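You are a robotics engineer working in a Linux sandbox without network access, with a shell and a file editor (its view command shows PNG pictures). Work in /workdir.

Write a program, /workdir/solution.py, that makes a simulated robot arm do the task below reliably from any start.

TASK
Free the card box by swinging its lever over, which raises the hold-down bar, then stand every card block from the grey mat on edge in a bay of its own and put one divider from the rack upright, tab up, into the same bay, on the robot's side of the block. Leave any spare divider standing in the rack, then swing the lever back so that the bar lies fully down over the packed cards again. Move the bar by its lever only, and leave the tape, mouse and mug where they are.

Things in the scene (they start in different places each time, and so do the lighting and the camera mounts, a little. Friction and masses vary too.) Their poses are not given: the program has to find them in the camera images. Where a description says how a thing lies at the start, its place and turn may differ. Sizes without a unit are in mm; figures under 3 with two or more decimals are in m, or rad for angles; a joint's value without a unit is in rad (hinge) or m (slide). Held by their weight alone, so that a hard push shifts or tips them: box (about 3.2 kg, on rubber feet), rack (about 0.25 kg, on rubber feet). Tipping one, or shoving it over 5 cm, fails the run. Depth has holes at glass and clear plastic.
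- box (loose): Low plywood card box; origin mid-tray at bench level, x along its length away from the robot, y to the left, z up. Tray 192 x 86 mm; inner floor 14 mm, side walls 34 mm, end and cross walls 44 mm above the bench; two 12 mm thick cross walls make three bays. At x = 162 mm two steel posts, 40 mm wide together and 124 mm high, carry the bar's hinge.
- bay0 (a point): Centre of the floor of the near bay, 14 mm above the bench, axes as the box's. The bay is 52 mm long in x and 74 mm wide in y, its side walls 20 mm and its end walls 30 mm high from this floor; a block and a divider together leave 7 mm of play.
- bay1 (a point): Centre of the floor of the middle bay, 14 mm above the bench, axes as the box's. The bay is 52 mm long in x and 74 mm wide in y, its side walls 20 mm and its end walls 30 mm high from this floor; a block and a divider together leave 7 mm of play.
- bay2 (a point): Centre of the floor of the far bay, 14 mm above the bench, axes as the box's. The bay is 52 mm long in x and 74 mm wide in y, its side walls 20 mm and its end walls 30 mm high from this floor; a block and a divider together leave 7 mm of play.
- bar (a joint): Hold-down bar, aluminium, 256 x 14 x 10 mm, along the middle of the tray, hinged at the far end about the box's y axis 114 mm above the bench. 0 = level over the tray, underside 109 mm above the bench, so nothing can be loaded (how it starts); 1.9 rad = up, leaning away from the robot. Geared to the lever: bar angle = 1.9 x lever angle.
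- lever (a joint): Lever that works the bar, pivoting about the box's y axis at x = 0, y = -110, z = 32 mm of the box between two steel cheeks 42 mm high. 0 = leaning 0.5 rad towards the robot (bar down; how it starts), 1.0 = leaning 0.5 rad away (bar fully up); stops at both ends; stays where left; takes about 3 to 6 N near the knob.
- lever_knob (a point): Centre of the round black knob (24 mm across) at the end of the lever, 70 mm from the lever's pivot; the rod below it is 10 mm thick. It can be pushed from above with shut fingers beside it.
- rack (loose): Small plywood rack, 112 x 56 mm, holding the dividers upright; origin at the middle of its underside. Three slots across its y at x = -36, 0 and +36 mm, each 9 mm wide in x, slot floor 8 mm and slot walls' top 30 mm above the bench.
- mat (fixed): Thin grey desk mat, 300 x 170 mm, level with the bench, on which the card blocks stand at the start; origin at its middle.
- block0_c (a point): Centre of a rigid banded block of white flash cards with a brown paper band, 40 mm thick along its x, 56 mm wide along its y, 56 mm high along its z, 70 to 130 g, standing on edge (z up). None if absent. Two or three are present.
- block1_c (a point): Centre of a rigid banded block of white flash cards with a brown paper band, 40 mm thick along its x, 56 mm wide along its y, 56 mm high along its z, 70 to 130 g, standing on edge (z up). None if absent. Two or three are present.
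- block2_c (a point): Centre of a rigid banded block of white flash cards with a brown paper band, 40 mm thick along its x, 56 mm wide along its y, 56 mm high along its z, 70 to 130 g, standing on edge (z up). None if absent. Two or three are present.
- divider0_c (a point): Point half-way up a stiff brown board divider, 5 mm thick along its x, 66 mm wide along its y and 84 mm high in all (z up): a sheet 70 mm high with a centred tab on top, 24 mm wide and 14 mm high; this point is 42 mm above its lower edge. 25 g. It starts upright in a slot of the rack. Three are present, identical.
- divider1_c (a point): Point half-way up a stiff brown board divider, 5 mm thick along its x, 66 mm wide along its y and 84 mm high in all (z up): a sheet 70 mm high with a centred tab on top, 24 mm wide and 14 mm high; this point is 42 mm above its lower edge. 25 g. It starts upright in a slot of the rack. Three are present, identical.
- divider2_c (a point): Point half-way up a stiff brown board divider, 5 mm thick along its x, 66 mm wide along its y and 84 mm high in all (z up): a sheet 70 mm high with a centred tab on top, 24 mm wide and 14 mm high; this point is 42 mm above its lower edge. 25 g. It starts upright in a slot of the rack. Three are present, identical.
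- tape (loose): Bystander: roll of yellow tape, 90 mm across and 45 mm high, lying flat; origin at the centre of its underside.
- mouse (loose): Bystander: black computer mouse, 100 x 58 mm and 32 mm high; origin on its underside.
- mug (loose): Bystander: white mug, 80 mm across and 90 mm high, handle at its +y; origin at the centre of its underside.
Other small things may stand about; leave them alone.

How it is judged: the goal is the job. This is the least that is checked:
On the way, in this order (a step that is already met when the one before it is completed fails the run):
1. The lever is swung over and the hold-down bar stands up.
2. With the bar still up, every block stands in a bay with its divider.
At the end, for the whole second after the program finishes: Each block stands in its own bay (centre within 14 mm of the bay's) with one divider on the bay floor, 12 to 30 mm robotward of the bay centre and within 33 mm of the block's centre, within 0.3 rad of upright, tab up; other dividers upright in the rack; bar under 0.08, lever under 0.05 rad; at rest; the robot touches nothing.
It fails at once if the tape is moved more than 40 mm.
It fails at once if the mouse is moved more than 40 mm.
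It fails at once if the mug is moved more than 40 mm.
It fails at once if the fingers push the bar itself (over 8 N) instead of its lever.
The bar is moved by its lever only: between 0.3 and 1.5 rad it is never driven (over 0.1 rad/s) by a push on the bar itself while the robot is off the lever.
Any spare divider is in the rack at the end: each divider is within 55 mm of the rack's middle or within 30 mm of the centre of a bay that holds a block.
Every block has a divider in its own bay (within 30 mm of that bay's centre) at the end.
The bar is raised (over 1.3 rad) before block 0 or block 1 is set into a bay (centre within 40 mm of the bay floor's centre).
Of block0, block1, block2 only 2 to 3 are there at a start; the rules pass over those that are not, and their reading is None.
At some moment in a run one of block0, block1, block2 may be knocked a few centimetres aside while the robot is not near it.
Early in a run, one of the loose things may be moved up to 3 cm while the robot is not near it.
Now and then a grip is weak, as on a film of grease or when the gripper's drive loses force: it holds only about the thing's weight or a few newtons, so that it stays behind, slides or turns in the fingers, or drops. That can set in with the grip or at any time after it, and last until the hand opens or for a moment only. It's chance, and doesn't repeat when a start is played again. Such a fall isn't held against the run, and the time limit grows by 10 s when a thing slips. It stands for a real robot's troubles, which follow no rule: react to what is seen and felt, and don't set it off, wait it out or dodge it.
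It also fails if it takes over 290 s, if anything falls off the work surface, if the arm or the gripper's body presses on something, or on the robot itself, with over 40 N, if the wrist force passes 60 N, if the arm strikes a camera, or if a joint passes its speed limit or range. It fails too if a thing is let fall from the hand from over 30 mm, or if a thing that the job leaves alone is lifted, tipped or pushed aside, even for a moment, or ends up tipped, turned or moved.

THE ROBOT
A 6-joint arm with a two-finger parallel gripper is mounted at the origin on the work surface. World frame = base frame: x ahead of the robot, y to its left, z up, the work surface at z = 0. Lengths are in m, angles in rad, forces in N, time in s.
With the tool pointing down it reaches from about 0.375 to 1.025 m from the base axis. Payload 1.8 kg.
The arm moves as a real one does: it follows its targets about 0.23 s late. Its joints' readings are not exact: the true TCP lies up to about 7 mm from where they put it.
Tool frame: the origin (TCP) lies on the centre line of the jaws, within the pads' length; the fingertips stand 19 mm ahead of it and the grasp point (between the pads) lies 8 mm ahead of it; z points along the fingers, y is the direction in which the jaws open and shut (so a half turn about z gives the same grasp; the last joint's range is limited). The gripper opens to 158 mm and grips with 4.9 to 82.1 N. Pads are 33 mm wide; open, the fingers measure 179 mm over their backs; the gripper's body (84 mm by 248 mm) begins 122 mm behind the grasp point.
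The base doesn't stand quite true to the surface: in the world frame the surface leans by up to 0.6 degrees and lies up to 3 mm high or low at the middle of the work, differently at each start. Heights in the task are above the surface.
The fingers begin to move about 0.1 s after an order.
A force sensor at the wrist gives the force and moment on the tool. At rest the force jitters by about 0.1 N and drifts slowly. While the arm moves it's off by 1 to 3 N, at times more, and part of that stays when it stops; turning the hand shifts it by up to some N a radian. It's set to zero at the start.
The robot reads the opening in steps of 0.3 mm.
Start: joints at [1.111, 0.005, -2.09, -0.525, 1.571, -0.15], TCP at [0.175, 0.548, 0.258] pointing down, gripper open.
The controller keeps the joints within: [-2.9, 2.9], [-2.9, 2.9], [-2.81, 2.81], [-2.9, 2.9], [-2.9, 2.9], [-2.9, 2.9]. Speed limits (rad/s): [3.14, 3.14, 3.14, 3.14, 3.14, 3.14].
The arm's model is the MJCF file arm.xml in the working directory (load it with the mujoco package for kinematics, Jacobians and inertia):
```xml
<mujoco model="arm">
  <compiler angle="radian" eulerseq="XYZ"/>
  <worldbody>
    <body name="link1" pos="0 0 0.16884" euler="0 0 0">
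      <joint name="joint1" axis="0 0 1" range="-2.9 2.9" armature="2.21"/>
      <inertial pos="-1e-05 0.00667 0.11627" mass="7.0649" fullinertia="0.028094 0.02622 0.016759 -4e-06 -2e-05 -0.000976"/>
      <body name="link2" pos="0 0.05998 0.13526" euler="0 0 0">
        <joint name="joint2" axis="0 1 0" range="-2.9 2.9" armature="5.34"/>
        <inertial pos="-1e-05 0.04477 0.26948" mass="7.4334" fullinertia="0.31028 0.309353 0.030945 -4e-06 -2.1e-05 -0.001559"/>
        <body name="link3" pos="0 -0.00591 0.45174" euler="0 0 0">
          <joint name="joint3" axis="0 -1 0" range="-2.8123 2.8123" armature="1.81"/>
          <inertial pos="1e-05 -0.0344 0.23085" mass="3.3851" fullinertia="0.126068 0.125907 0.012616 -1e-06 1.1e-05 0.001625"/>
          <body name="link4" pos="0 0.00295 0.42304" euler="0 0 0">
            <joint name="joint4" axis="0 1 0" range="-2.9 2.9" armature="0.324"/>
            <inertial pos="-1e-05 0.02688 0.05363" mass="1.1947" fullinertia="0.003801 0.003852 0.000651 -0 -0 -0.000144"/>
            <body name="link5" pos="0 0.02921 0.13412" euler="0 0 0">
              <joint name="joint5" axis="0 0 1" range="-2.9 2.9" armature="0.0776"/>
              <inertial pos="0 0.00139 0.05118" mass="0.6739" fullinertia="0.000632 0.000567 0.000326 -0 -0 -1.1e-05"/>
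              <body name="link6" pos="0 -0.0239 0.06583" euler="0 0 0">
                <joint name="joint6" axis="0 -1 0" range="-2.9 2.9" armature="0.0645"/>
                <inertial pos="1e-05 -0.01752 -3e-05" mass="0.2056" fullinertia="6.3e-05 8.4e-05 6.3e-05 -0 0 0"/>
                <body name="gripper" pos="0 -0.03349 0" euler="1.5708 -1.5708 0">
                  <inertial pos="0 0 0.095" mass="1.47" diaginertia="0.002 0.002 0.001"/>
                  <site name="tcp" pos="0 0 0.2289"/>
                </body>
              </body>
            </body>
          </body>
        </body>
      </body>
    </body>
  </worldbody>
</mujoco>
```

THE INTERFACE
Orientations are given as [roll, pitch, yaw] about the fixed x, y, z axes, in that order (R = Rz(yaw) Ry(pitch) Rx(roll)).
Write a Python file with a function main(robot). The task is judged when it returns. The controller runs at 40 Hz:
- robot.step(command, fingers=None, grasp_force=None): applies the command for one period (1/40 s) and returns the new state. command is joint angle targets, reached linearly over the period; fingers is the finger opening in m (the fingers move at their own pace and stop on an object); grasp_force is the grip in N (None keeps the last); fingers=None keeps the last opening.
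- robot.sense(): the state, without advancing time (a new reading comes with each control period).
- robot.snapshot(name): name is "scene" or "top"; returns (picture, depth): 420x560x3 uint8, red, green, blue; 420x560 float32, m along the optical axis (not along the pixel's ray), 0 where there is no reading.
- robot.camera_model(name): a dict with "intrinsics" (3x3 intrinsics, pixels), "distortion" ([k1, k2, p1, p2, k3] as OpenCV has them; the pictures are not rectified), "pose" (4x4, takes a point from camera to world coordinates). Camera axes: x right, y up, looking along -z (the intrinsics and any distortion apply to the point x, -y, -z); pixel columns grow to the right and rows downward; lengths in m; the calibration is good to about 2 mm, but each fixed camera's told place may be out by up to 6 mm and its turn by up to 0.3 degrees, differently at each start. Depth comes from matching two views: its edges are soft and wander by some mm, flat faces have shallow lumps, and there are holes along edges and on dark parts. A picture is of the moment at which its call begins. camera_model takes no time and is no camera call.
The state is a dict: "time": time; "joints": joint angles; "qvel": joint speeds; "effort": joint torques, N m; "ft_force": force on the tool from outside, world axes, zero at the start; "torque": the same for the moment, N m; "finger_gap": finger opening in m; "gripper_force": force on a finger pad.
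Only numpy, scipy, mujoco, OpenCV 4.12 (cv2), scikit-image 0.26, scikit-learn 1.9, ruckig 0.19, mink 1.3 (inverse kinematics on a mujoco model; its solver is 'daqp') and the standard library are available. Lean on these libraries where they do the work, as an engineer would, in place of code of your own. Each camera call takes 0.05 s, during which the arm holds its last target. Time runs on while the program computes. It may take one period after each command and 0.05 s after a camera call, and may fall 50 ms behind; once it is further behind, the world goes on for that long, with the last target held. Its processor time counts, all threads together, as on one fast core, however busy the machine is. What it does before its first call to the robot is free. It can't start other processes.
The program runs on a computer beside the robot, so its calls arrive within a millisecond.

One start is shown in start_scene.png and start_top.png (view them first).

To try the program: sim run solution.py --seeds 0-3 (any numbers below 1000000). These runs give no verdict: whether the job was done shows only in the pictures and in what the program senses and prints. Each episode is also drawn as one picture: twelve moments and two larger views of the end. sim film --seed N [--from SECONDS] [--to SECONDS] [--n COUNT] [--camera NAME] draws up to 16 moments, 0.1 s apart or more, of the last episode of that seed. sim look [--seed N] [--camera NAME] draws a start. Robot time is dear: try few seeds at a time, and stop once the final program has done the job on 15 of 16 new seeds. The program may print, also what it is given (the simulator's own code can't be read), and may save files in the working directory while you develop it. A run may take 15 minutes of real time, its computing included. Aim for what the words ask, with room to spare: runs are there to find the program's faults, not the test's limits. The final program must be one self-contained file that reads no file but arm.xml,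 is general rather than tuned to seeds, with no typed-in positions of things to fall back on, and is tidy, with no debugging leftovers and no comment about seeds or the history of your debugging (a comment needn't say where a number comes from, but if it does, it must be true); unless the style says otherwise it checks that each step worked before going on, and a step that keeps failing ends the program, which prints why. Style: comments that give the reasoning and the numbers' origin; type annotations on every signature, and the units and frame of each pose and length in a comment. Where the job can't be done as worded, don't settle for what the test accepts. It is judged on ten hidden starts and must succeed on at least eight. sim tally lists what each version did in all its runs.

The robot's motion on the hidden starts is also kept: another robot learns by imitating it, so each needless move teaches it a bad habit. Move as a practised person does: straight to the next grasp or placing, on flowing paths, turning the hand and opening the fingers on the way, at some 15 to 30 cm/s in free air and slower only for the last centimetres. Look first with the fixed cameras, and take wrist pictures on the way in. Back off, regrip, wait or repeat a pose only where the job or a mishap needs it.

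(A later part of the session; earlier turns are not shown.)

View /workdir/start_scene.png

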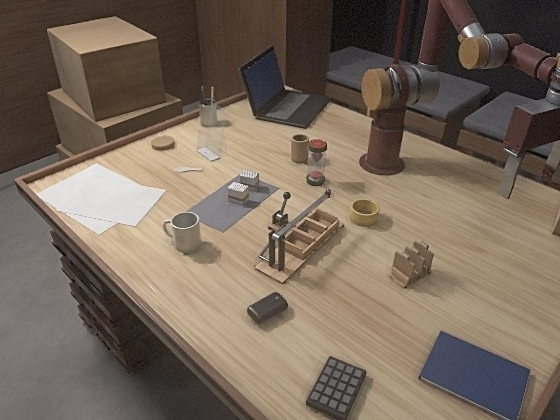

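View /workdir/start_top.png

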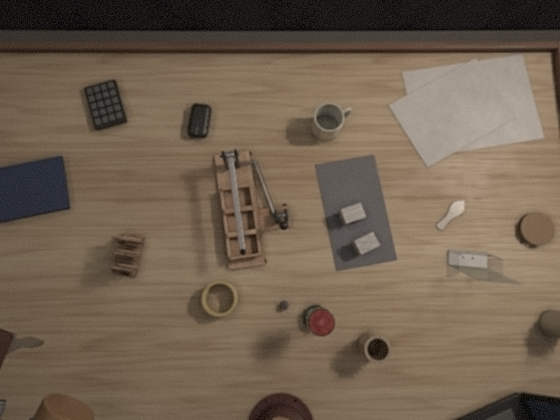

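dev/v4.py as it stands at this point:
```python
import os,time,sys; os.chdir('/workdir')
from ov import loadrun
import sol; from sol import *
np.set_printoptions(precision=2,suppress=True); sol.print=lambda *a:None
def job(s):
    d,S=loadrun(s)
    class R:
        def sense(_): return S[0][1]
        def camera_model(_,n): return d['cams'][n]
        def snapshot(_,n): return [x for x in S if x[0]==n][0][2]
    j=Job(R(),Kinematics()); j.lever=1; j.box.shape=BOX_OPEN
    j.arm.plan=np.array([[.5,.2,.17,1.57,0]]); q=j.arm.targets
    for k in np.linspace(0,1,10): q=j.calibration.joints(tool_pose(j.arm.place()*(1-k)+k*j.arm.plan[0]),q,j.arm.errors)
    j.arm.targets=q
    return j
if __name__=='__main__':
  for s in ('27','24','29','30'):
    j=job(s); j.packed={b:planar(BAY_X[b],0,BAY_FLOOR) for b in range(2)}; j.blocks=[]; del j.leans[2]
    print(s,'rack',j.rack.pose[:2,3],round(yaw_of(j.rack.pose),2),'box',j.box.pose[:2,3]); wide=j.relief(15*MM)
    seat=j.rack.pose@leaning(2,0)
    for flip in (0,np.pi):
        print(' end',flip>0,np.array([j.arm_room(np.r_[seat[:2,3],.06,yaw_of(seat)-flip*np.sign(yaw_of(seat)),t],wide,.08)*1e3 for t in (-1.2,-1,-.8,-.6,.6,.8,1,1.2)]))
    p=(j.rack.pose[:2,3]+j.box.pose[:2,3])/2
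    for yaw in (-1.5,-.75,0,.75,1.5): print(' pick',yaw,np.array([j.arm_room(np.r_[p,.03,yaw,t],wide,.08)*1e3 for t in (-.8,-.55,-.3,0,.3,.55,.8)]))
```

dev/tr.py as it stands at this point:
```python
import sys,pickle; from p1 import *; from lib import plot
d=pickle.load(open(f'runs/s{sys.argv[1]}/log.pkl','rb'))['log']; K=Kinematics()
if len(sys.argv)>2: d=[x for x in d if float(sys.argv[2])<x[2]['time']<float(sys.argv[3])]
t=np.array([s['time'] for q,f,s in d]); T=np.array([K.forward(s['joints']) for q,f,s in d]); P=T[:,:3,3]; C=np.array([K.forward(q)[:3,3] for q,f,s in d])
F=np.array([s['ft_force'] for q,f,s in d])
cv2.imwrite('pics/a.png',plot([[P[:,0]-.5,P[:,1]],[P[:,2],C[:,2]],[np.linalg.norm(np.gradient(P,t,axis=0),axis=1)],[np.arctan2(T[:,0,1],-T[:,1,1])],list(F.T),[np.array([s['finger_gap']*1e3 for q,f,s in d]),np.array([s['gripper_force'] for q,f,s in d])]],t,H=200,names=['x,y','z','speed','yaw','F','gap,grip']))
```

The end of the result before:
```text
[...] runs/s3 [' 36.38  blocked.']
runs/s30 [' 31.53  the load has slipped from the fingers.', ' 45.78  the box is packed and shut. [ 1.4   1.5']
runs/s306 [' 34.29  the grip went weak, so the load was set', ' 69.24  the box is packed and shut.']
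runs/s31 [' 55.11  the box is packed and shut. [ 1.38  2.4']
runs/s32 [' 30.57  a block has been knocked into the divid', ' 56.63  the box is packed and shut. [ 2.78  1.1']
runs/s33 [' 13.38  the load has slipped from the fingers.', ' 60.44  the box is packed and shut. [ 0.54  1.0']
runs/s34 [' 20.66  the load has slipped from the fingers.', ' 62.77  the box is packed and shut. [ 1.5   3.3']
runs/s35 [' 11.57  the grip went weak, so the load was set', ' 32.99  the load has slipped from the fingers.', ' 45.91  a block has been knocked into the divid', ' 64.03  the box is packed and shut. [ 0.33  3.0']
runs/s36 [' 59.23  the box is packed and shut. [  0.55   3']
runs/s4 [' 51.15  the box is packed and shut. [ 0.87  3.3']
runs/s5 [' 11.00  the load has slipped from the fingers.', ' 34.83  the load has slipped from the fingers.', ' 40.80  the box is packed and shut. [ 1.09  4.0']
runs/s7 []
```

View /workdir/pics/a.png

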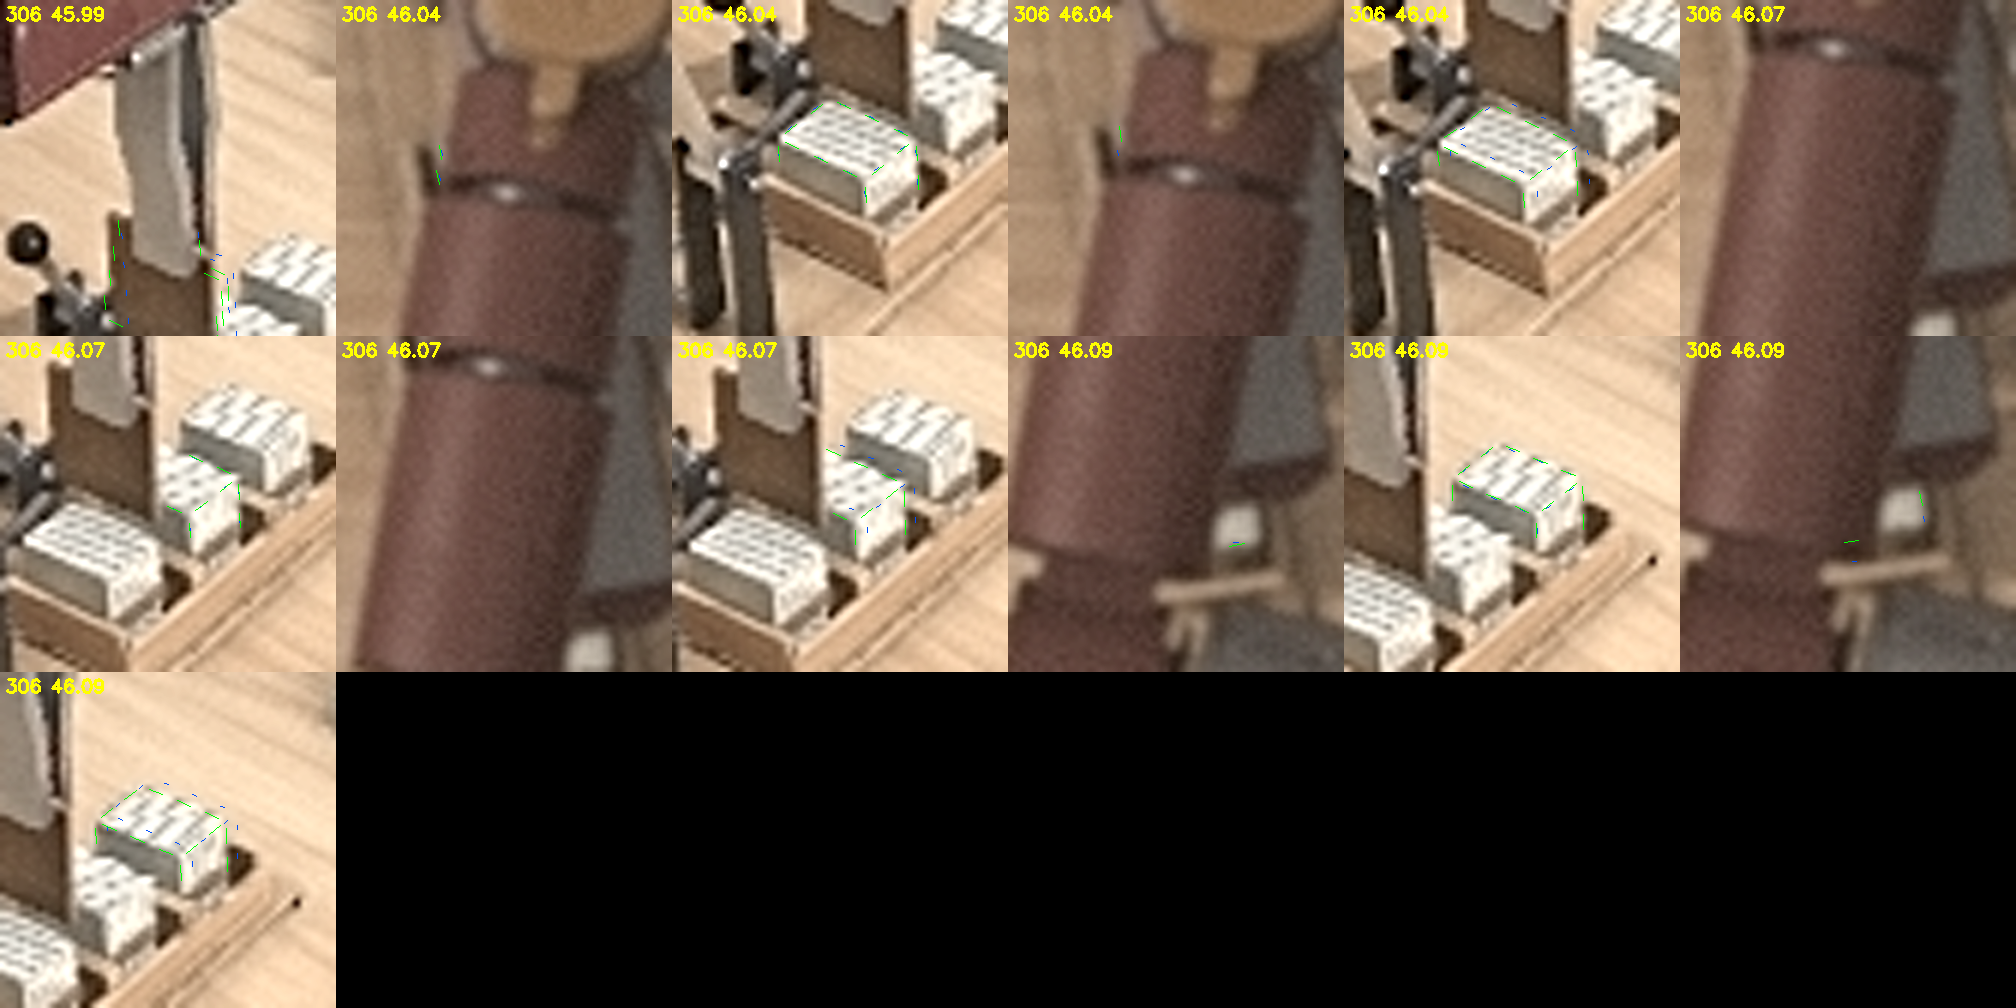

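```bash
cd /workdir; sed -n '/^class Calibration/,$p' dev/p1.py; sed -n '1,/^class Thing/p' dev/p2.py
```

```text
class Calibration:
    """Kalman estimate of the errors in the camera poses, the joint readings and the bench's lie."""

    TOP, SCENE, JOINTS, BENCH, DEPTH, SLACK = (slice(0, 6), slice(6, 12), slice(12, 18), slice(18, 21),
                                               slice(21, 23), slice(23, 26))
    # Standard deviations: about half of the task's limits for a camera's turn and place, for joint
    # offsets that add up to the TCP's error, and for the bench's lean and height; then the depth
    # scale, seen to vary by about 0.5 %, and the hand's shift (m) that all these do not explain.
    SPREAD = np.r_[[0.0025] * 3, [3 * MM] * 3, [0.0025] * 3, [3 * MM] * 3, 0.003, 0.005, 0.006, 0.004, 0.003, 0.003,
                   0.007, 0.007, 7 * MM, 0.005, 0.005, [0.7 * MM] * 3]

    def __init__(self, cameras: dict[str, Camera], kinematics: Kinematics) -> None:
        self.cameras, self.kinematics = cameras, kinematics
        self.errors = np.zeros(len(self.SPREAD))
        self.covariance = np.diag(self.SPREAD ** 2)

    def frames(self, errors: Array) -> dict[str, Array]:
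        """Bench poses of both cameras and of the robot's base, given the errors."""
        top, scene = errors[self.TOP], errors[self.SCENE]
        lean_x, lean_y, height = errors[self.BENCH]
        told = self.cameras["top"].told
        top_pose = rigid((lean_x, lean_y, 0), (0, 0, height)) @ told
        base = top_pose @ np.linalg.inv(told @ rigid(top[:3], top[3:]))
        return {"top": top_pose, "base": base, "scene": base @ self.cameras["scene"].told @ rigid(scene[:3], scene[3:])}

    def tool(self, joints: Array, errors: Array | None = None) -> Array:
        """True tool pose (bench) at the joint readings."""
        errors = self.errors if errors is None else errors
        pose = self.frames(errors)["base"] @ self.kinematics.forward(joints + errors[self.JOINTS])
        pose[:3, 3] += errors[self.SLACK]
        return pose

    def joints(self, tool: Array, near: Array, errors: Array) -> Array:
        """Joint targets, close to the given ones, that bring the tool to a pose (bench)."""
        world = np.linalg.inv(self.frames(errors)["base"]) @ rigid(shift=-errors[self.SLACK]) @ tool
        return self.kinematics.inverse(world, near + errors[self.JOINTS]) - errors[self.JOINTS]

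    def update(self, misfit: Callable[[Array, Array], Array], extra: int = 0) -> None:
        """Take in a measurement: misfit(errors, own unknowns), in standard deviations."""
        size = len(self.errors)
        value, jacobian = slopes(lambda step: misfit(self.errors + step[:size], step[size:]), size + extra)
        prior = np.eye(size + extra)
        prior[:size, :size] = np.linalg.inv(self.covariance)
        step, information = robust_step(value, jacobian, prior)
        self.errors = self.errors + step[:size]
        self.covariance = np.linalg.inv(information)[:size, :size]
        frames = self.frames(self.errors)
        for name, scale in zip(CAMERAS, self.errors[self.DEPTH]):
            self.cameras[name].pose, self.cameras[name].depth_scale = frames[name], 1 + scale

    def see_bench(self, view: View) -> None:
        """The bare bench within the arm's reach must lie at z = 0."""
        points = view.cloud(6)
        x, y, z = points.T
        points = points[(np.hypot(x, y) < 1.0) & (x > 0.15) & (abs(z) < 30 * MM)]
        design = np.c_[points[:, :2], np.ones(len(points))]
        flat = np.ones(len(points), bool)
        for limit in np.array([10, 6, 5, 5]) * MM:
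            plane = np.linalg.lstsq(design[flat], points[flat, 2], rcond=None)[0]
            flat = abs(design @ plane - points[:, 2]) < limit
        # The depth's lumps are wide, so the plane counts as a mere 20 points, each good to 2 mm.
        chosen = design[flat][np.linspace(0, flat.sum() - 1, 20).astype(int)]
        camera = view.camera
        local = apply(np.linalg.inv(camera.pose), np.c_[chosen[:, :2], chosen @ plane]) / camera.depth_scale

        def misfit(errors: Array, _: Array) -> Array:
            scale = 1 + errors[self.DEPTH][CAMERAS.index(camera.name)]
            return apply(self.frames(errors)[camera.name], local * scale)[:, 2] / (2 * MM)
        self.update(misfit)

    def see_thing(self, edge_sets: Sequence[Edges], pose: Array) -> None:
        """Both cameras must agree on where a thing stands on the bench, roughly at this pose."""
        def misfit(errors: Array, step: Array) -> Array:
            frames, moved = self.frames(errors), nudged(pose, (0, 1, 5), step)
            return np.concatenate([edges.misfit(moved, frames[edges.view.camera.name]) for edges in edge_sets])
        self.update(misfit, extra=3)

    def see_hand(self, view: View, reach: float = 0.0) -> bool:
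        """Fit the gripper's housing, searching up to reach (m) around its estimate; False if unseen."""
        tool = self.tool(view.joints)
        edges = Edges(view, HOUSING, tool)
        if len(edges.points) < 10:
            return False
        # One picture only fixes the hand across the line of sight, so the search runs in that plane.
        sideways = np.linspace(-reach, reach, 1 + 2 * round(reach / MM))
        shifts = np.array(list(itertools.product(sideways, sideways))) @ view.camera.pose[:3, :2].T
        offsets = shifts @ slopes(lambda shift: edges.offsets(rigid(shift=shift) @ tool), 3)[1].T
        edges.match(offsets[edges.support(offsets).argmax()])
        if (edges.weight > 0).mean() < 0.6:
            return False
        self.covariance[self.SLACK, self.SLACK] += np.eye(3) * (0.25 * MM) ** 2
        name = view.camera.name
        self.update(lambda errors, _: edges.misfit(self.tool(view.joints, errors), self.frames(errors)[name]))
        return True


# ------------------------------------------------------------------------------------ motion
# A "place" of the hand is (x, y, z, yaw, tilt): the TCP in the bench frame (m), the tool's heading,
# and its tilt about the jaws' axis (rad; 0 points straight down). At yaw 0 the jaws open along y.

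PERIOD = 1 / 40  # s
LEAD = 4  # periods: aiming this far ahead undoes 0.1 s of the arm's 0.23 s lag
FREE_SPEED, NEAR_SPEED = 0.27, 0.05  # m/s: in free air, and for the last centimetres
SENSOR = 0.245  # m from the TCP back to the point the moment refers to, measured by pushing the lever
# m: turning and tilting count as travel at these radii. A turn gets 1.4 rad/s in free air; a
# tilt gets far less, as it swings the whole wrist about the TCP.
TURN_RADII = np.array([0.19, 0.5])
JOINT_SPEED = 2.4  # rad/s, about three quarters of the joints' limit


def tool_pose(place: Array) -> Array:
    """Tool pose (bench) for a place of the hand."""
    return planar(*place[:4]) @ rigid((0, place[4], 0)) @ rigid((np.pi, 0, 0))


def place_of(tool: Array) -> Array:
    """The hand's place for a tool pose (bench)."""
    return np.r_[tool[:3, 3], np.arctan2(tool[0, 1], -tool[1, 1]), np.arctan2(-tool[2, 0], -tool[2, 2])]


def progress(length: float, speed: float) -> Array:
    """Share of a move of this length (m) done after each period, jerk-limited, from rest to rest."""
    request, path = ruckig.InputParameter(1), ruckig.Trajectory(1)
    request.target_position = [max(length, 1e-5)]
    # Gentle enough (m/s2, m/s3) not to fling what hangs from the fingers.
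    request.max_velocity, request.max_acceleration, request.max_jerk = [speed], [1.0], [7.0]
    ruckig.Ruckig(1).calculate(request, path)
    times = np.minimum(np.arange(1, path.duration / PERIOD + 1) * PERIOD, path.duration)
    return np.array([path.at_time(time)[0][0] for time in times]) / request.target_position[0]


def line(change: Sequence[float], speed: float) -> Array:
    """Offsets of the hand's place, period by period, for a straight move by the given change."""
    change = np.r_[change, np.zeros(5 - len(change))]
    length = max(np.linalg.norm(change[:3]), np.linalg.norm(TURN_RADII * change[3:]))
    return progress(length, speed)[:, None] * change


class Arm:
    """Plays a plan of places, one per period. Moves are added on top of each other, so they blend."""

    def __init__(self, robot: Any, calibration: Calibration) -> None:
        self.robot, self.calibration = robot, calibration
        self.state = robot.sense()
        self.targets = self.state["joints"]
        self.errors = calibration.errors
        self.plan = self.place()[None]  # the first row is the place last commanded
        self.wrenches = [np.zeros(6)]  # the latest wrist readings: force (N), moment (N m), world axes
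        self.opening: float | None = None  # m
        self.squeeze: float | None = None  # N
        self.watch: Callable[[], None] | None = None  # called after every period; may raise a Mishap

    def tool(self) -> Array:
        """The tool's pose (bench) as measured now."""
        return self.calibration.tool(self.state["joints"])

    def place(self) -> Array:
        """The hand's place as measured now."""
        return place_of(self.calibration.tool(self.state["joints"], self.errors))

    def left(self) -> int:
        """Periods until the plan is played out."""
        return len(self.plan) - 1

    def add(self, offsets: Array, delay: int = 0) -> int:
        """Add a move that begins after so many periods; returns the periods until it ends."""
        begin = max(int(delay), 0) + 1
        end = begin + len(offsets)
        self.plan = np.pad(self.plan, ((0, max(end - len(self.plan), 0)), (0, 0)), "edge")
        self.plan[begin:end] += offsets
        self.plan[end:] += offsets[-1]
        return end - 1

    def tick(self, periods: int = 1) -> None:
        """Advance along the plan and command the arm for one period."""
        self.plan = self.plan[min(periods, self.left()):]
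        self.errors = self.errors + 0.2 * (self.calibration.errors - self.errors)  # no jolts from updates
        aim = self.plan[0] + LEAD * (self.plan[min(1, self.left())] - self.plan[0])
        step = self.calibration.joints(tool_pose(aim), self.targets, self.errors) - self.targets
        self.targets = self.targets + step / max(abs(step).max() / (JOINT_SPEED * PERIOD * periods), 1)
        self.state = self.robot.step(self.targets, fingers=self.opening, grasp_force=self.squeeze)
        self.wrenches = self.wrenches[-11:] + [np.r_[self.state["ft_force"], self.state["torque"]]]
        if self.watch:
            self.watch()

    def snapshot(self, camera: Camera) -> View:
        """Take a picture without breaking stride: the target held meanwhile is the middle one of three."""
        self.tick(2)
        view = View(camera, *self.robot.snapshot(camera.name), self.state["joints"])
        self.tick(2)
        return view

    def run(self, until: int = 0, stop: Callable[[], bool] = lambda: False) -> bool:
        """Play the plan until so many periods are left; False if stop() cuts it short."""
        while self.left() > until:
            self.tick()
            if stop():
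                return False
        return True

    def settle(self, within: float, stop: Callable[[], bool] = lambda: False) -> bool:
        """Play the plan out and let the lagging arm come within a distance (m) of its end."""
        if not self.run(stop=stop):
            return False
        for _ in range(20):
            if np.linalg.norm(self.place()[:3] - self.plan[-1, :3]) < within:
                break
            self.tick()
            if stop():
                return False
        return True

    def feeler(self, limit: float) -> Callable[[], bool]:
        """A test for a push on the hand beyond the limit (N), counted from the present reading."""
        zero = np.median(self.wrenches, axis=0)
        return lambda: bool(np.linalg.norm((np.mean(self.wrenches[-2:], axis=0) - zero)[:3]) > limit)

    def push(self) -> Array:
        """The latest change of the wrist reading: force (N) and moment (N m), world axes."""
        return self.wrenches[-1] - np.median(self.wrenches[:8], axis=0)

    def contact(self, depth: float) -> Array:
        """Where (x, y from the tool's axis; bench axes, m) the latest push acts, this far (m) below the TCP."""
        force, moment = np.split(self.push(), 2)
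        below = SENSOR + depth
        return np.array([-moment[1] - below * force[0], moment[0] - below * force[1]]) / max(force[2], 1.0)

    def halt(self) -> None:
        """Drop the plan and stay where the hand is now, which takes the load off a contact."""
        self.plan = np.r_[self.place()[:3], self.plan[0, 3:]][None]

    def brake(self) -> None:
        """Drop the plan and come to rest smoothly, within 0.3 s from full speed."""
        step = self.plan[min(1, self.left())] - self.plan[0]
        periods = 2 + int(10 * np.linalg.norm(step[:3]) / (FREE_SPEED * PERIOD))
        self.plan = self.plan[0] + np.r_[0, np.cumsum(np.linspace(1, 0, periods))][:, None] * step


# ------------------------------------------------------------------------- things on the bench

def mean_support(edge_sets: Sequence[Edges], pose: Array) -> float:
    """Mean saturated contrast (0 to 1) of the edges with their shape at a pose; few edges count for less."""
    total = sum(edges.support(edges.offsets(pose)) for edges in edge_sets)
    return total / (sum(len(edges.points) for edges in edge_sets) + 4)


class Thing:
```

```bash
cd /workdir; cat > dev/collect.py <<'E'
# replays the calibration and stores the looks at carried and seated dividers
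from v4 import *
import pickle,copy,glob
carry=[];seated=[]
for s in '2 4 5 20 21 22 23 24 25 26 27 28 29 30 31 32 33 34 35 36 100 101 203 204 306'.split():
    d,S=loadrun(s); j=job(s); doubt=.016; last={}
    for i,(n,st,r) in enumerate(S[2:]):
        v=View(j.cameras[n],*r,st['joints'])
        if j.calibration.see_hand(v,doubt): doubt=doubt/2 if doubt>.006 else 0
        v.camera=copy.copy(v.camera); last[n]=v; t=st['time']
        bf=[f for f in d['fits'] if f['n'] in(10,11) and f['t']<=t+.4][-1]; box=bf['p']; tool=j.calibration.tool(st['joints'])
        if n=='top' and 'scene' in last:
            loc=np.linalg.inv(box)@tool
            rec=dict(s=s,t=t,views=[last['top'],last['scene']],box=box,tool=j.calibration.tool(last['scene'].joints),gap=st['finger_gap'],loc=loc[:3,3])
            if abs(st['finger_gap']-.005)<.001 and np.linalg.norm(loc[:2,3])<.35 and loc[2,3]>.14: carry.append(rec)
            if t>20: seated.append(rec)
pickle.dump(carry,open('/tmp/carry.pkl','wb')); pickle.dump(seated,open('/tmp/seated.pkl','wb')); print(len(carry),len(seated))
E
cat > dev/carry.py <<'E'
from v4 import *
import pickle
C=pickle.load(open('/tmp/carry.pkl','rb')); out=[]
for c in C:
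    v=c['views'][1]; tool=c['tool']
    grip=np.linalg.inv(tool_pose([0,0,0,np.pi/2,0]))@planar(0,0,-.079); pose=tool@grip
    if pose[:3,0]@c['box'][:3,0]<0: pose=pose@planar(0,0,0,np.pi)
    e=Edges(v,DIVIDER,pose,[(finger_shape(.005),tool)])
    pads=planar(0,0,.072); e.points=e.points-pads[:3,3]; P=pose@pads; res=[]
    for spans,st in (({1:.009},19),({1:.009,2:.022,3:.25},15),({2:.022,3:.25},31)):
        p=fit([e],P,spans,st); ch=np.linalg.inv(P)@p; res.append((p,f"y{ch[1,3]*1e3:5.1f} z{ch[2,3]*1e3:5.1f} r{ch[2,1]:5.2f} g{mean_support([e],p)-mean_support([e],P):5.2f}"))
    print(c['s'],round(c['t'],1),len(e.points),f"{mean_support([e],P):.2f}",' | '.join(r[1] for r in res))
    r=20;k=200/(2*r); cc=v.camera.project(apply(pose,[0,0,.04]))[0].astype(int)
    im=cv2.resize(v.picture[cc[1]-r:cc[1]+r,cc[0]-r:cc[0]+r,::-1].astype(np.uint8),(200,200),interpolation=cv2.INTER_CUBIC)
    for Q,col in ((res[0][0],(0,255,0)),):
        for px,a in zip(v.camera.project(apply(Q,e.points))[0],e.across):
            t=a[::-1]*(1,-1)*1.0; g=lambda u:tuple(((u-cc+r+.5)*k-.5).round().astype(int)); cv2.line(im,g(px-t),g(px+t),col,1)
    cv2.putText(im,f"{c['s']} {c['t']:.1f}",(3,14),0,.5,(0,255,255),1); out.append(im)
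out+=[0*out[0]]*(-len(out)%10); cv2.imwrite('pics/a.png',np.vstack([np.hstack(out[k:k+10]) for k in range(0,len(out),10)]))
E
cd dev; python collect.py && python carry.py
```

View /workdir/pics/a.png

```text
bash: 24162 Killed                     python collect.py
```

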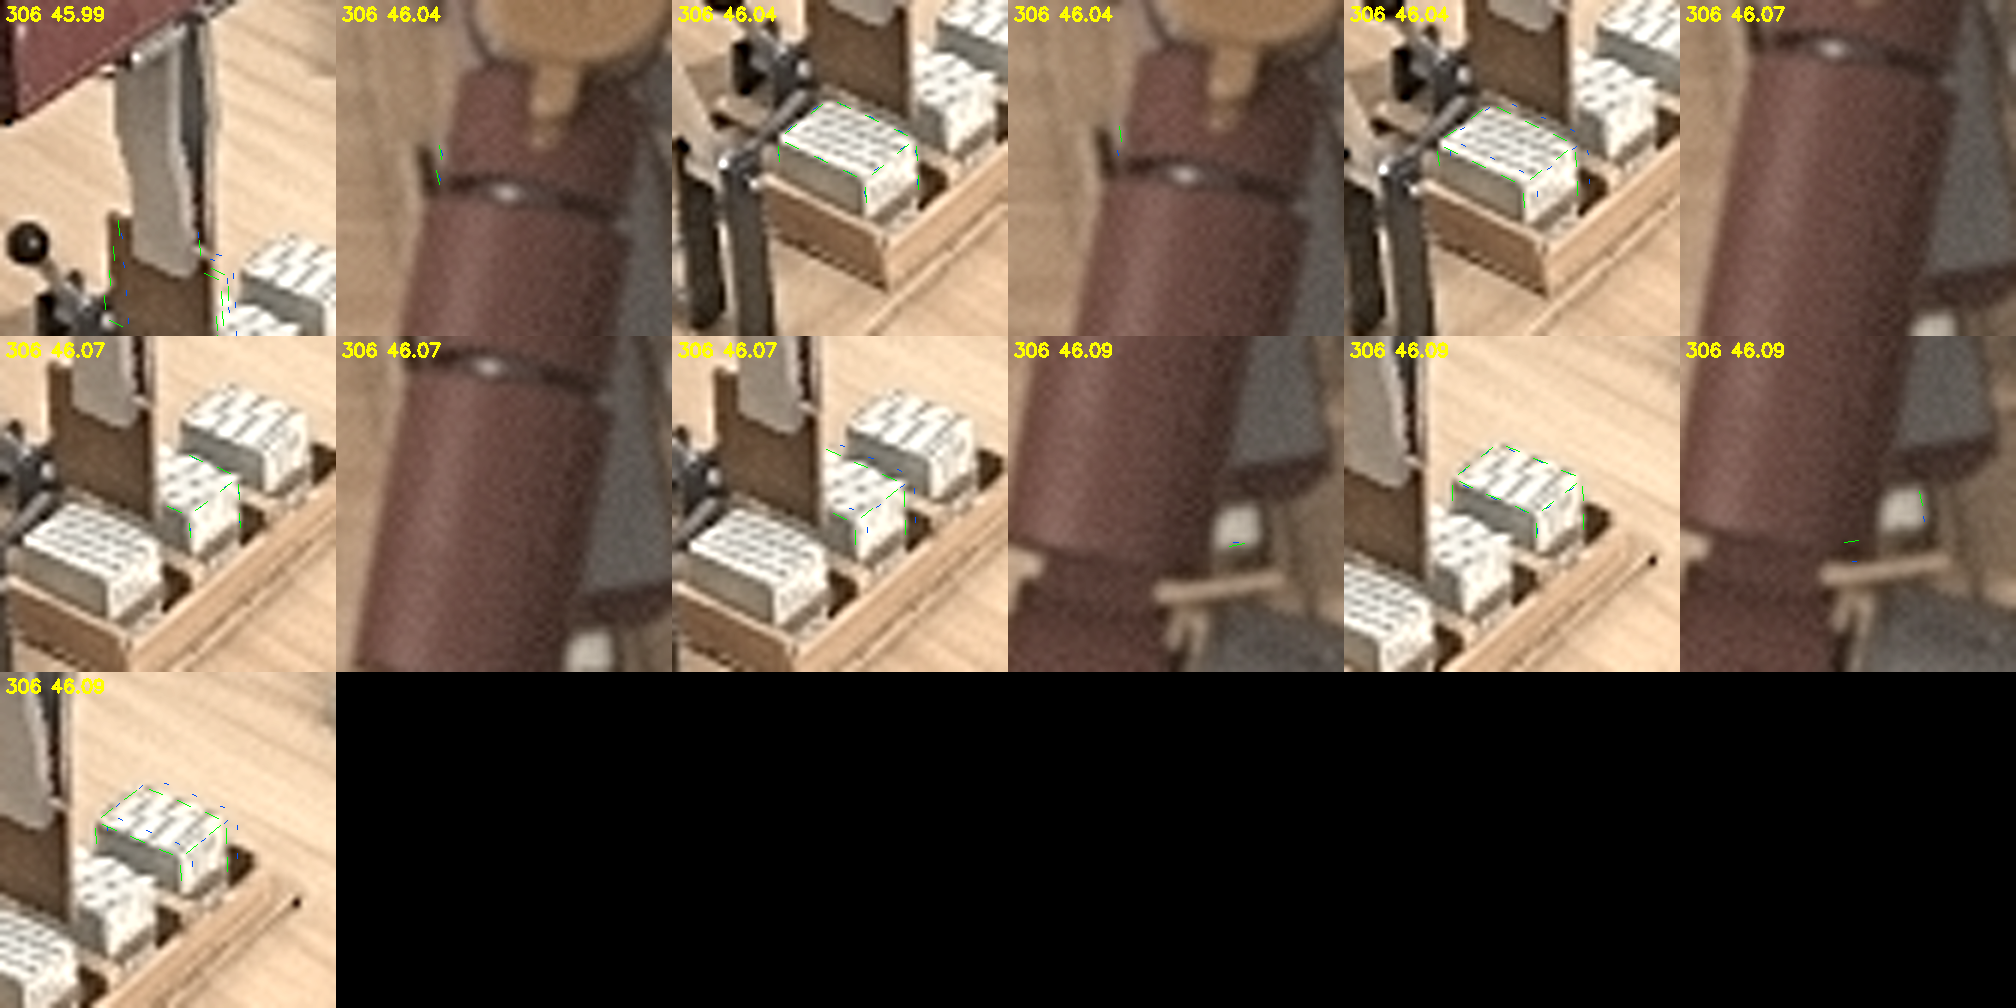

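```bash
cd /workdir/dev; mkdir -p /tmp/c; python - <<'E'
p=open('collect.py').read()
p=p.replace("    d,S=loadrun(s); j","    seated=[]; d,S=loadrun(s); j").replace("pickle.dump(carry,open('/tmp/carry.pkl','wb')); pickle.dump(seated,open('/tmp/seated.pkl','wb'));","    pickle.dump(seated,open(f'/tmp/c/{s}.pkl','wb'))\npickle.dump(carry,open('/tmp/carry.pkl','wb'));")
p=p.replace("carry.append(rec)","carry.append({**rec,'views':[None,last['scene']]})")
open('collect.py','w').write(p)
E
df -h /tmp | tail -1; python collect.py && python carry.py
```

View /workdir/pics/a.png

```text
/dev/vda        252G  9.5G   72G  12% /
67 27
2 29.3 17 0.64 y  1.2 z  0.0 r-0.00 g 0.00 | y  0.8 z -1.0 r 0.02 g 0.00 | y  0.0 z -1.0 r 0.03 g 0.00
2 41.3 17 0.58 y -2.3 z  0.0 r-0.00 g 0.04 | y -4.5 z -2.6 r 0.05 g 0.06 | y  0.0 z -2.3 r 0.00 g 0.02
2 49.7 17 0.61 y -0.3 z  0.0 r 0.00 g 0.00 | y -0.5 z -2.6 r 0.00 g 0.04 | y  0.0 z -2.6 r-0.00 g 0.04
4 31.5 19 0.52 y -3.7 z  0.0 r-0.00 g 0.03 | y -4.4 z -0.5 r 0.02 g 0.04 | y -0.0 z -1.6 r-0.06 g 0.01
4 37.6 19 0.55 y -2.5 z  0.0 r 0.00 g-0.02 | y -3.4 z  0.8 r 0.09 g 0.01 | y  0.0 z -0.1 r 0.02 g 0.00
4 43.8 19 0.68 y -3.2 z  0.0 r 0.00 g-0.02 | y -3.4 z -0.9 r 0.00 g-0.01 | y  0.0 z -0.8 r-0.04 g 0.00
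5 28.3 17 0.53 y -3.4 z  0.0 r 0.00 g 0.09 | y -4.5 z -0.7 r 0.03 g 0.09 | y  0.0 z -1.5 r-0.06 g 0.06
5 34.1 19 0.67 y  0.3 z  0.0 r 0.00 g 0.00 | y -0.1 z -0.8 r 0.01 g 0.00 | y -0.0 z -0.7 r 0.01 g 0.00
20 25.6 18 0.58 y  2.9 z  0.0 r-0.00 g 0.08 | y  3.0 z  1.0 r-0.00 g 0.08 | y  0.0 z  0.5 r 0.05 g 0.07
20 34.4 18 0.64 y -2.2 z  0.0 r-0.00 g 0.04 | y -2.0 z  0.0 r-0.01 g 0.04 | y  0.0 z -0.0 r-0.05 g 0.03
21 24.9 17 0.39 y -1.6 z  0.0 r 0.00 g 0.03 | y  6.9 z -1.1 r-0.11 g 0.03 | y -0.0 z -1.8 r-0.02 g 0.05
21 31.0 19 0.38 y  1.5 z  0.0 r 0.00 g 0.01 | y -3.2 z  0.4 r 0.09 g-0.00 | y  0.0 z -0.6 r 0.02 g-0.02
22 27.1 18 0.38 y  1.0 z  0.0 r 0.00 g 0.01 | y  0.9 z -0.8 r 0.00 g 0.01 | y -0.0 z  0.9 r 0.02 g-0.00
22 33.9 18 0.38 y -0.9 z  0.0 r-0.00 g 0.01 | y  0.0 z -0.1 r-0.02 g 0.01 | y  0.0 z -0.1 r-0.02 g 0.01
23 23.2 17 0.60 y  1.6 z  0.0 r-0.00 g 0.00 | y  0.5 z  0.8 r 0.03 g 0.01 | y  0.0 z  0.7 r 0.04 g 0.01
23 31.8 19 0.55 y  3.2 z  0.0 r 0.00 g 0.04 | y  3.1 z -0.2 r 0.00 g 0.05 | y  0.0 z  0.4 r 0.08 g 0.01
24 26.8 18 0.57 y -2.4 z  0.0 r-0.00 g 0.05 | y -2.5 z -0.9 r 0.00 g 0.05 | y  0.0 z -0.7 r-0.03 g 0.02
24 38.0 17 0.60 y  0.9 z  0.0 r 0.00 g 0.00 | y  1.6 z -1.0 r-0.01 g 0.00 | y  0.0 z -1.1 r 0.01 g 0.00
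25 35.0 18 0.50 y -0.5 z  0.0 r-0.00 g 0.00 | y -1.8 z  2.3 r 0.04 g 0.03 | y  0.0 z  2.3 r 0.01 g 0.01
25 42.3 19 0.46 y  3.1 z  0.0 r-0.00 g 0.00 | y  3.1 z -3.2 r 0.00 g 0.03 | y  0.0 z -3.7 r 0.05 g 0.00
26 28.5 18 0.54 y  3.7 z  0.0 r 0.00 g 0.06 | y  3.6 z  2.2 r 0.00 g 0.08 | y -0.0 z  2.1 r 0.07 g 0.05
26 35.7 18 0.57 y  0.5 z  0.0 r 0.00 g-0.01 | y  0.4 z  1.9 r 0.00 g 0.00 | y -0.0 z  1.9 r 0.01 g 0.01
27 58.0 17 0.57 y -0.4 z  0.0 r 0.00 g 0.00 | y -2.5 z -0.5 r 0.05 g 0.02 | y -0.0 z -0.4 r 0.01 g 0.00
27 66.1 17 0.49 y -3.1 z  0.0 r-0.00 g 0.09 | y -4.2 z -1.2 r 0.03 g 0.09 | y  0.0 z -1.2 r-0.04 g 0.03
28 33.1 18 0.52 y  1.0 z  0.0 r 0.00 g 0.00 | y  2.6 z  0.9 r-0.04 g-0.00 | y -0.0 z  1.0 r 0.01 g 0.01
28 50.5 18 0.38 y  6.2 z  0.0 r-0.00 g 0.16 | y  6.1 z  1.3 r 0.00 g 0.17 | y  0.0 z -2.1 r 0.13 g 0.10
28 57.9 18 0.57 y  0.1 z  0.0 r 0.00 g 0.00 | y -0.0 z -0.1 r 0.00 g 0.00 | y  0.0 z -0.1 r 0.00 g 0.00
29 29.2 17 0.51 y  0.3 z -0.0 r-0.00 g 0.00 | y -2.8 z  2.3 r 0.05 g 0.02 | y  0.0 z  2.4 r 0.02 g 0.04
29 37.9 19 0.57 y -1.3 z  0.0 r 0.00 g-0.00 | y -3.6 z  1.4 r 0.04 g 0.01 | y  0.0 z  1.3 r-0.02 g-0.00
30 30.8 19 0.59 y  1.6 z  0.0 r 0.00 g 0.02 | y  1.0 z  1.3 r 0.02 g 0.02 | y  0.0 z  1.3 r 0.04 g 0.02
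30 37.7 18 0.56 y  0.3 z  0.0 r-0.00 g 0.00 | y  0.0 z  0.9 r 0.01 g 0.00 | y  0.0 z  0.9 r 0.01 g 0.00
31 29.9 19 0.44 y -4.3 z  0.0 r 0.00 g 0.11 | y -3.9 z  1.2 r-0.02 g 0.11 | y -0.0 z  1.7 r-0.07 g 0.10
31 32.4 19 0.47 y -5.7 z -0.0 r 0.00 g 0.14 | y -5.4 z  0.5 r-0.01 g 0.14 | y -0.0 z  0.4 r-0.10 g 0.08
31 39.8 19 0.67 y -1.4 z  0.0 r-0.00 g-0.01 | y -1.7 z  0.3 r 0.01 g-0.01 | y  0.0 z  0.4 r-0.02 g-0.00
31 47.2 19 0.60 y -3.3 z -0.0 r-0.00 g 0.07 | y -2.8 z  0.1 r-0.01 g 0.07 | y  0.0 z  0.2 r-0.06 g 0.06
32 25.9 18 0.56 y  2.9 z  0.0 r-0.00 g 0.08 | y  3.8 z  0.7 r-0.02 g 0.09 | y  0.0 z  0.3 r 0.04 g 0.06
32 27.3 19 0.66 y  1.0 z  0.0 r 0.00 g-0.02 | y  2.3 z  2.5 r-0.02 g 0.01 | y -0.0 z  2.2 r 0.02 g 0.01
32 28.7 18 0.61 y -1.5 z  0.0 r 0.00 g 0.02 | y -1.4 z  2.1 r-0.00 g 0.03 | y  0.0 z  2.2 r-0.03 g 0.01
32 41.4 18 0.56 y  3.3 z  0.0 r 0.00 g 0.07 | y  2.8 z  0.4 r 0.01 g 0.08 | y -0.0 z  0.0 r 0.06 g 0.06
32 48.7 18 0.63 y  1.8 z -0.0 r 0.00 g 0.01 | y  1.7 z  0.5 r 0.00 g 0.01 | y  0.0 z  0.5 r 0.04 g 0.01
33 39.2 17 0.53 y  0.1 z  0.0 r-0.00 g 0.00 | y  0.8 z -2.2 r-0.01 g-0.00 | y  0.0 z -2.2 r-0.00 g 0.01
33 45.8 19 0.50 y  2.3 z -0.0 r-0.00 g 0.03 | y  1.8 z -0.5 r 0.01 g 0.03 | y -0.0 z -0.6 r 0.05 g 0.02
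33 52.4 19 0.56 y -3.7 z  0.0 r-0.00 g 0.06 | y -4.5 z -0.7 r 0.03 g 0.06 | y  0.0 z -0.6 r-0.05 g 0.02
34 48.3 18 0.46 y -0.3 z  0.0 r-0.00 g 0.00 | y  0.3 z  3.4 r-0.02 g 0.04 | y -0.0 z  3.4 r-0.01 g 0.04
34 54.8 18 0.44 y  3.3 z  0.0 r 0.00 g 0.05 | y  4.5 z  2.0 r-0.03 g 0.10 | y  0.0 z  2.2 r 0.04 g 0.08
35 31.2 18 0.42 y -4.8 z  0.0 r-0.00 g 0.16 | y -5.1 z  1.1 r 0.01 g 0.16 | y -0.0 z -0.2 r-0.10 g 0.10
35 40.7 18 0.21 y  8.3 z  0.0 r 0.00 g 0.12 | y  0.1 z -0.9 r 0.31 g 0.23 | y  0.0 z -0.9 r 0.32 g 0.24
35 56.2 18 0.68 y -0.4 z  0.0 r 0.00 g-0.01 | y -0.5 z -0.1 r 0.00 g-0.00 | y  0.0 z -0.0 r-0.01 g-0.00
36 37.4 18 0.37 y -0.3 z  0.0 r-0.00 g 0.00 | y  2.0 z  3.8 r-0.05 g 0.05 | y  0.0 z  3.6 r-0.02 g 0.05
36 44.4 18 0.46 y  1.0 z  0.0 r-0.00 g 0.01 | y  1.9 z  1.9 r-0.03 g 0.04 | y  0.0 z  1.6 r 0.02 g 0.04
36 51.4 18 0.53 y -2.6 z  0.0 r-0.00 g 0.00 | y -3.1 z  0.1 r 0.01 g 0.00 | y  0.0 z  0.2 r-0.01 g 0.00
100 33.6 18 0.55 y -1.1 z -0.0 r-0.00 g 0.02 | y -2.1 z  0.7 r 0.02 g 0.05 | y  0.0 z  1.1 r-0.01 g 0.01
100 40.9 18 0.66 y  2.2 z  0.0 r 0.00 g 0.02 | y  2.6 z  0.7 r-0.01 g 0.02 | y  0.0 z  0.2 r 0.04 g 0.01
100 48.1 18 0.65 y  2.0 z -0.0 r 0.00 g 0.01 | y  1.7 z  0.4 r 0.01 g 0.01 | y  0.0 z  0.1 r 0.04 g 0.01
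101 29.6 19 0.42 y  0.4 z  0.0 r-0.00 g 0.00 | y  6.8 z -3.5 r 0.07 g 0.08 | y -0.0 z -7.7 r 0.21 g 0.04
101 36.8 19 0.59 y -2.7 z  0.0 r-0.00 g 0.02 | y -3.1 z -1.1 r 0.02 g 0.00 | y  0.0 z -0.5 r-0.03 g-0.00
101 48.0 19 0.72 y  0.2 z  0.0 r 0.00 g 0.00 | y -0.4 z -0.8 r 0.02 g-0.00 | y  0.0 z -0.8 r 0.01 g 0.00
203 47.1 18 0.61 y -0.2 z  0.0 r-0.00 g 0.00 | y -1.6 z  0.5 r 0.02 g 0.02 | y  0.0 z  0.7 r 0.00 g 0.01
203 54.6 18 0.62 y  2.0 z  0.0 r 0.00 g 0.04 | y  2.1 z  0.7 r-0.00 g 0.04 | y  0.0 z  0.8 r 0.04 g 0.03
203 62.0 18 0.52 y -2.6 z  0.0 r 0.00 g 0.08 | y -2.7 z  0.1 r 0.00 g 0.08 | y  0.0 z  0.9 r-0.05 g 0.06
204 41.1 19 0.43 y  2.5 z  0.0 r-0.00 g 0.05 | y  3.9 z  0.5 r-0.04 g 0.07 | y  0.0 z -1.3 r 0.04 g 0.04
204 48.8 19 0.34 y -4.2 z  0.0 r 0.00 g 0.12 | y -3.4 z  2.6 r-0.03 g 0.12 | y -0.0 z  3.2 r-0.09 g 0.08
204 56.3 18 0.44 y -1.2 z  0.0 r 0.00 g 0.03 | y -2.2 z  2.1 r 0.03 g 0.04 | y  0.0 z -1.4 r-0.03 g 0.04
306 43.5 17 0.42 y -9.4 z  0.0 r 0.00 g 0.19 | y -9.0 z -0.2 r-0.02 g 0.19 | y  0.0 z -0.1 r-0.15 g 0.08
306 45.9 18 0.33 y-10.5 z -0.0 r-0.00 g 0.23 | y -9.6 z -9.1 r-0.03 g 0.29 | y  0.0 z -5.0 r-0.27 g 0.18
306 53.8 17 0.60 y -2.6 z -0.0 r-0.00 g 0.01 | y -4.0 z -1.0 r 0.05 g 0.02 | y  0.0 z -0.0 r-0.02 g 0.00
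306 61.3 17 0.61 y -2.9 z -0.0 r 0.00 g 0.01 | y -3.4 z  0.8 r 0.02 g 0.02 | y  0.0 z  0.9 r-0.03 g 0.00
```

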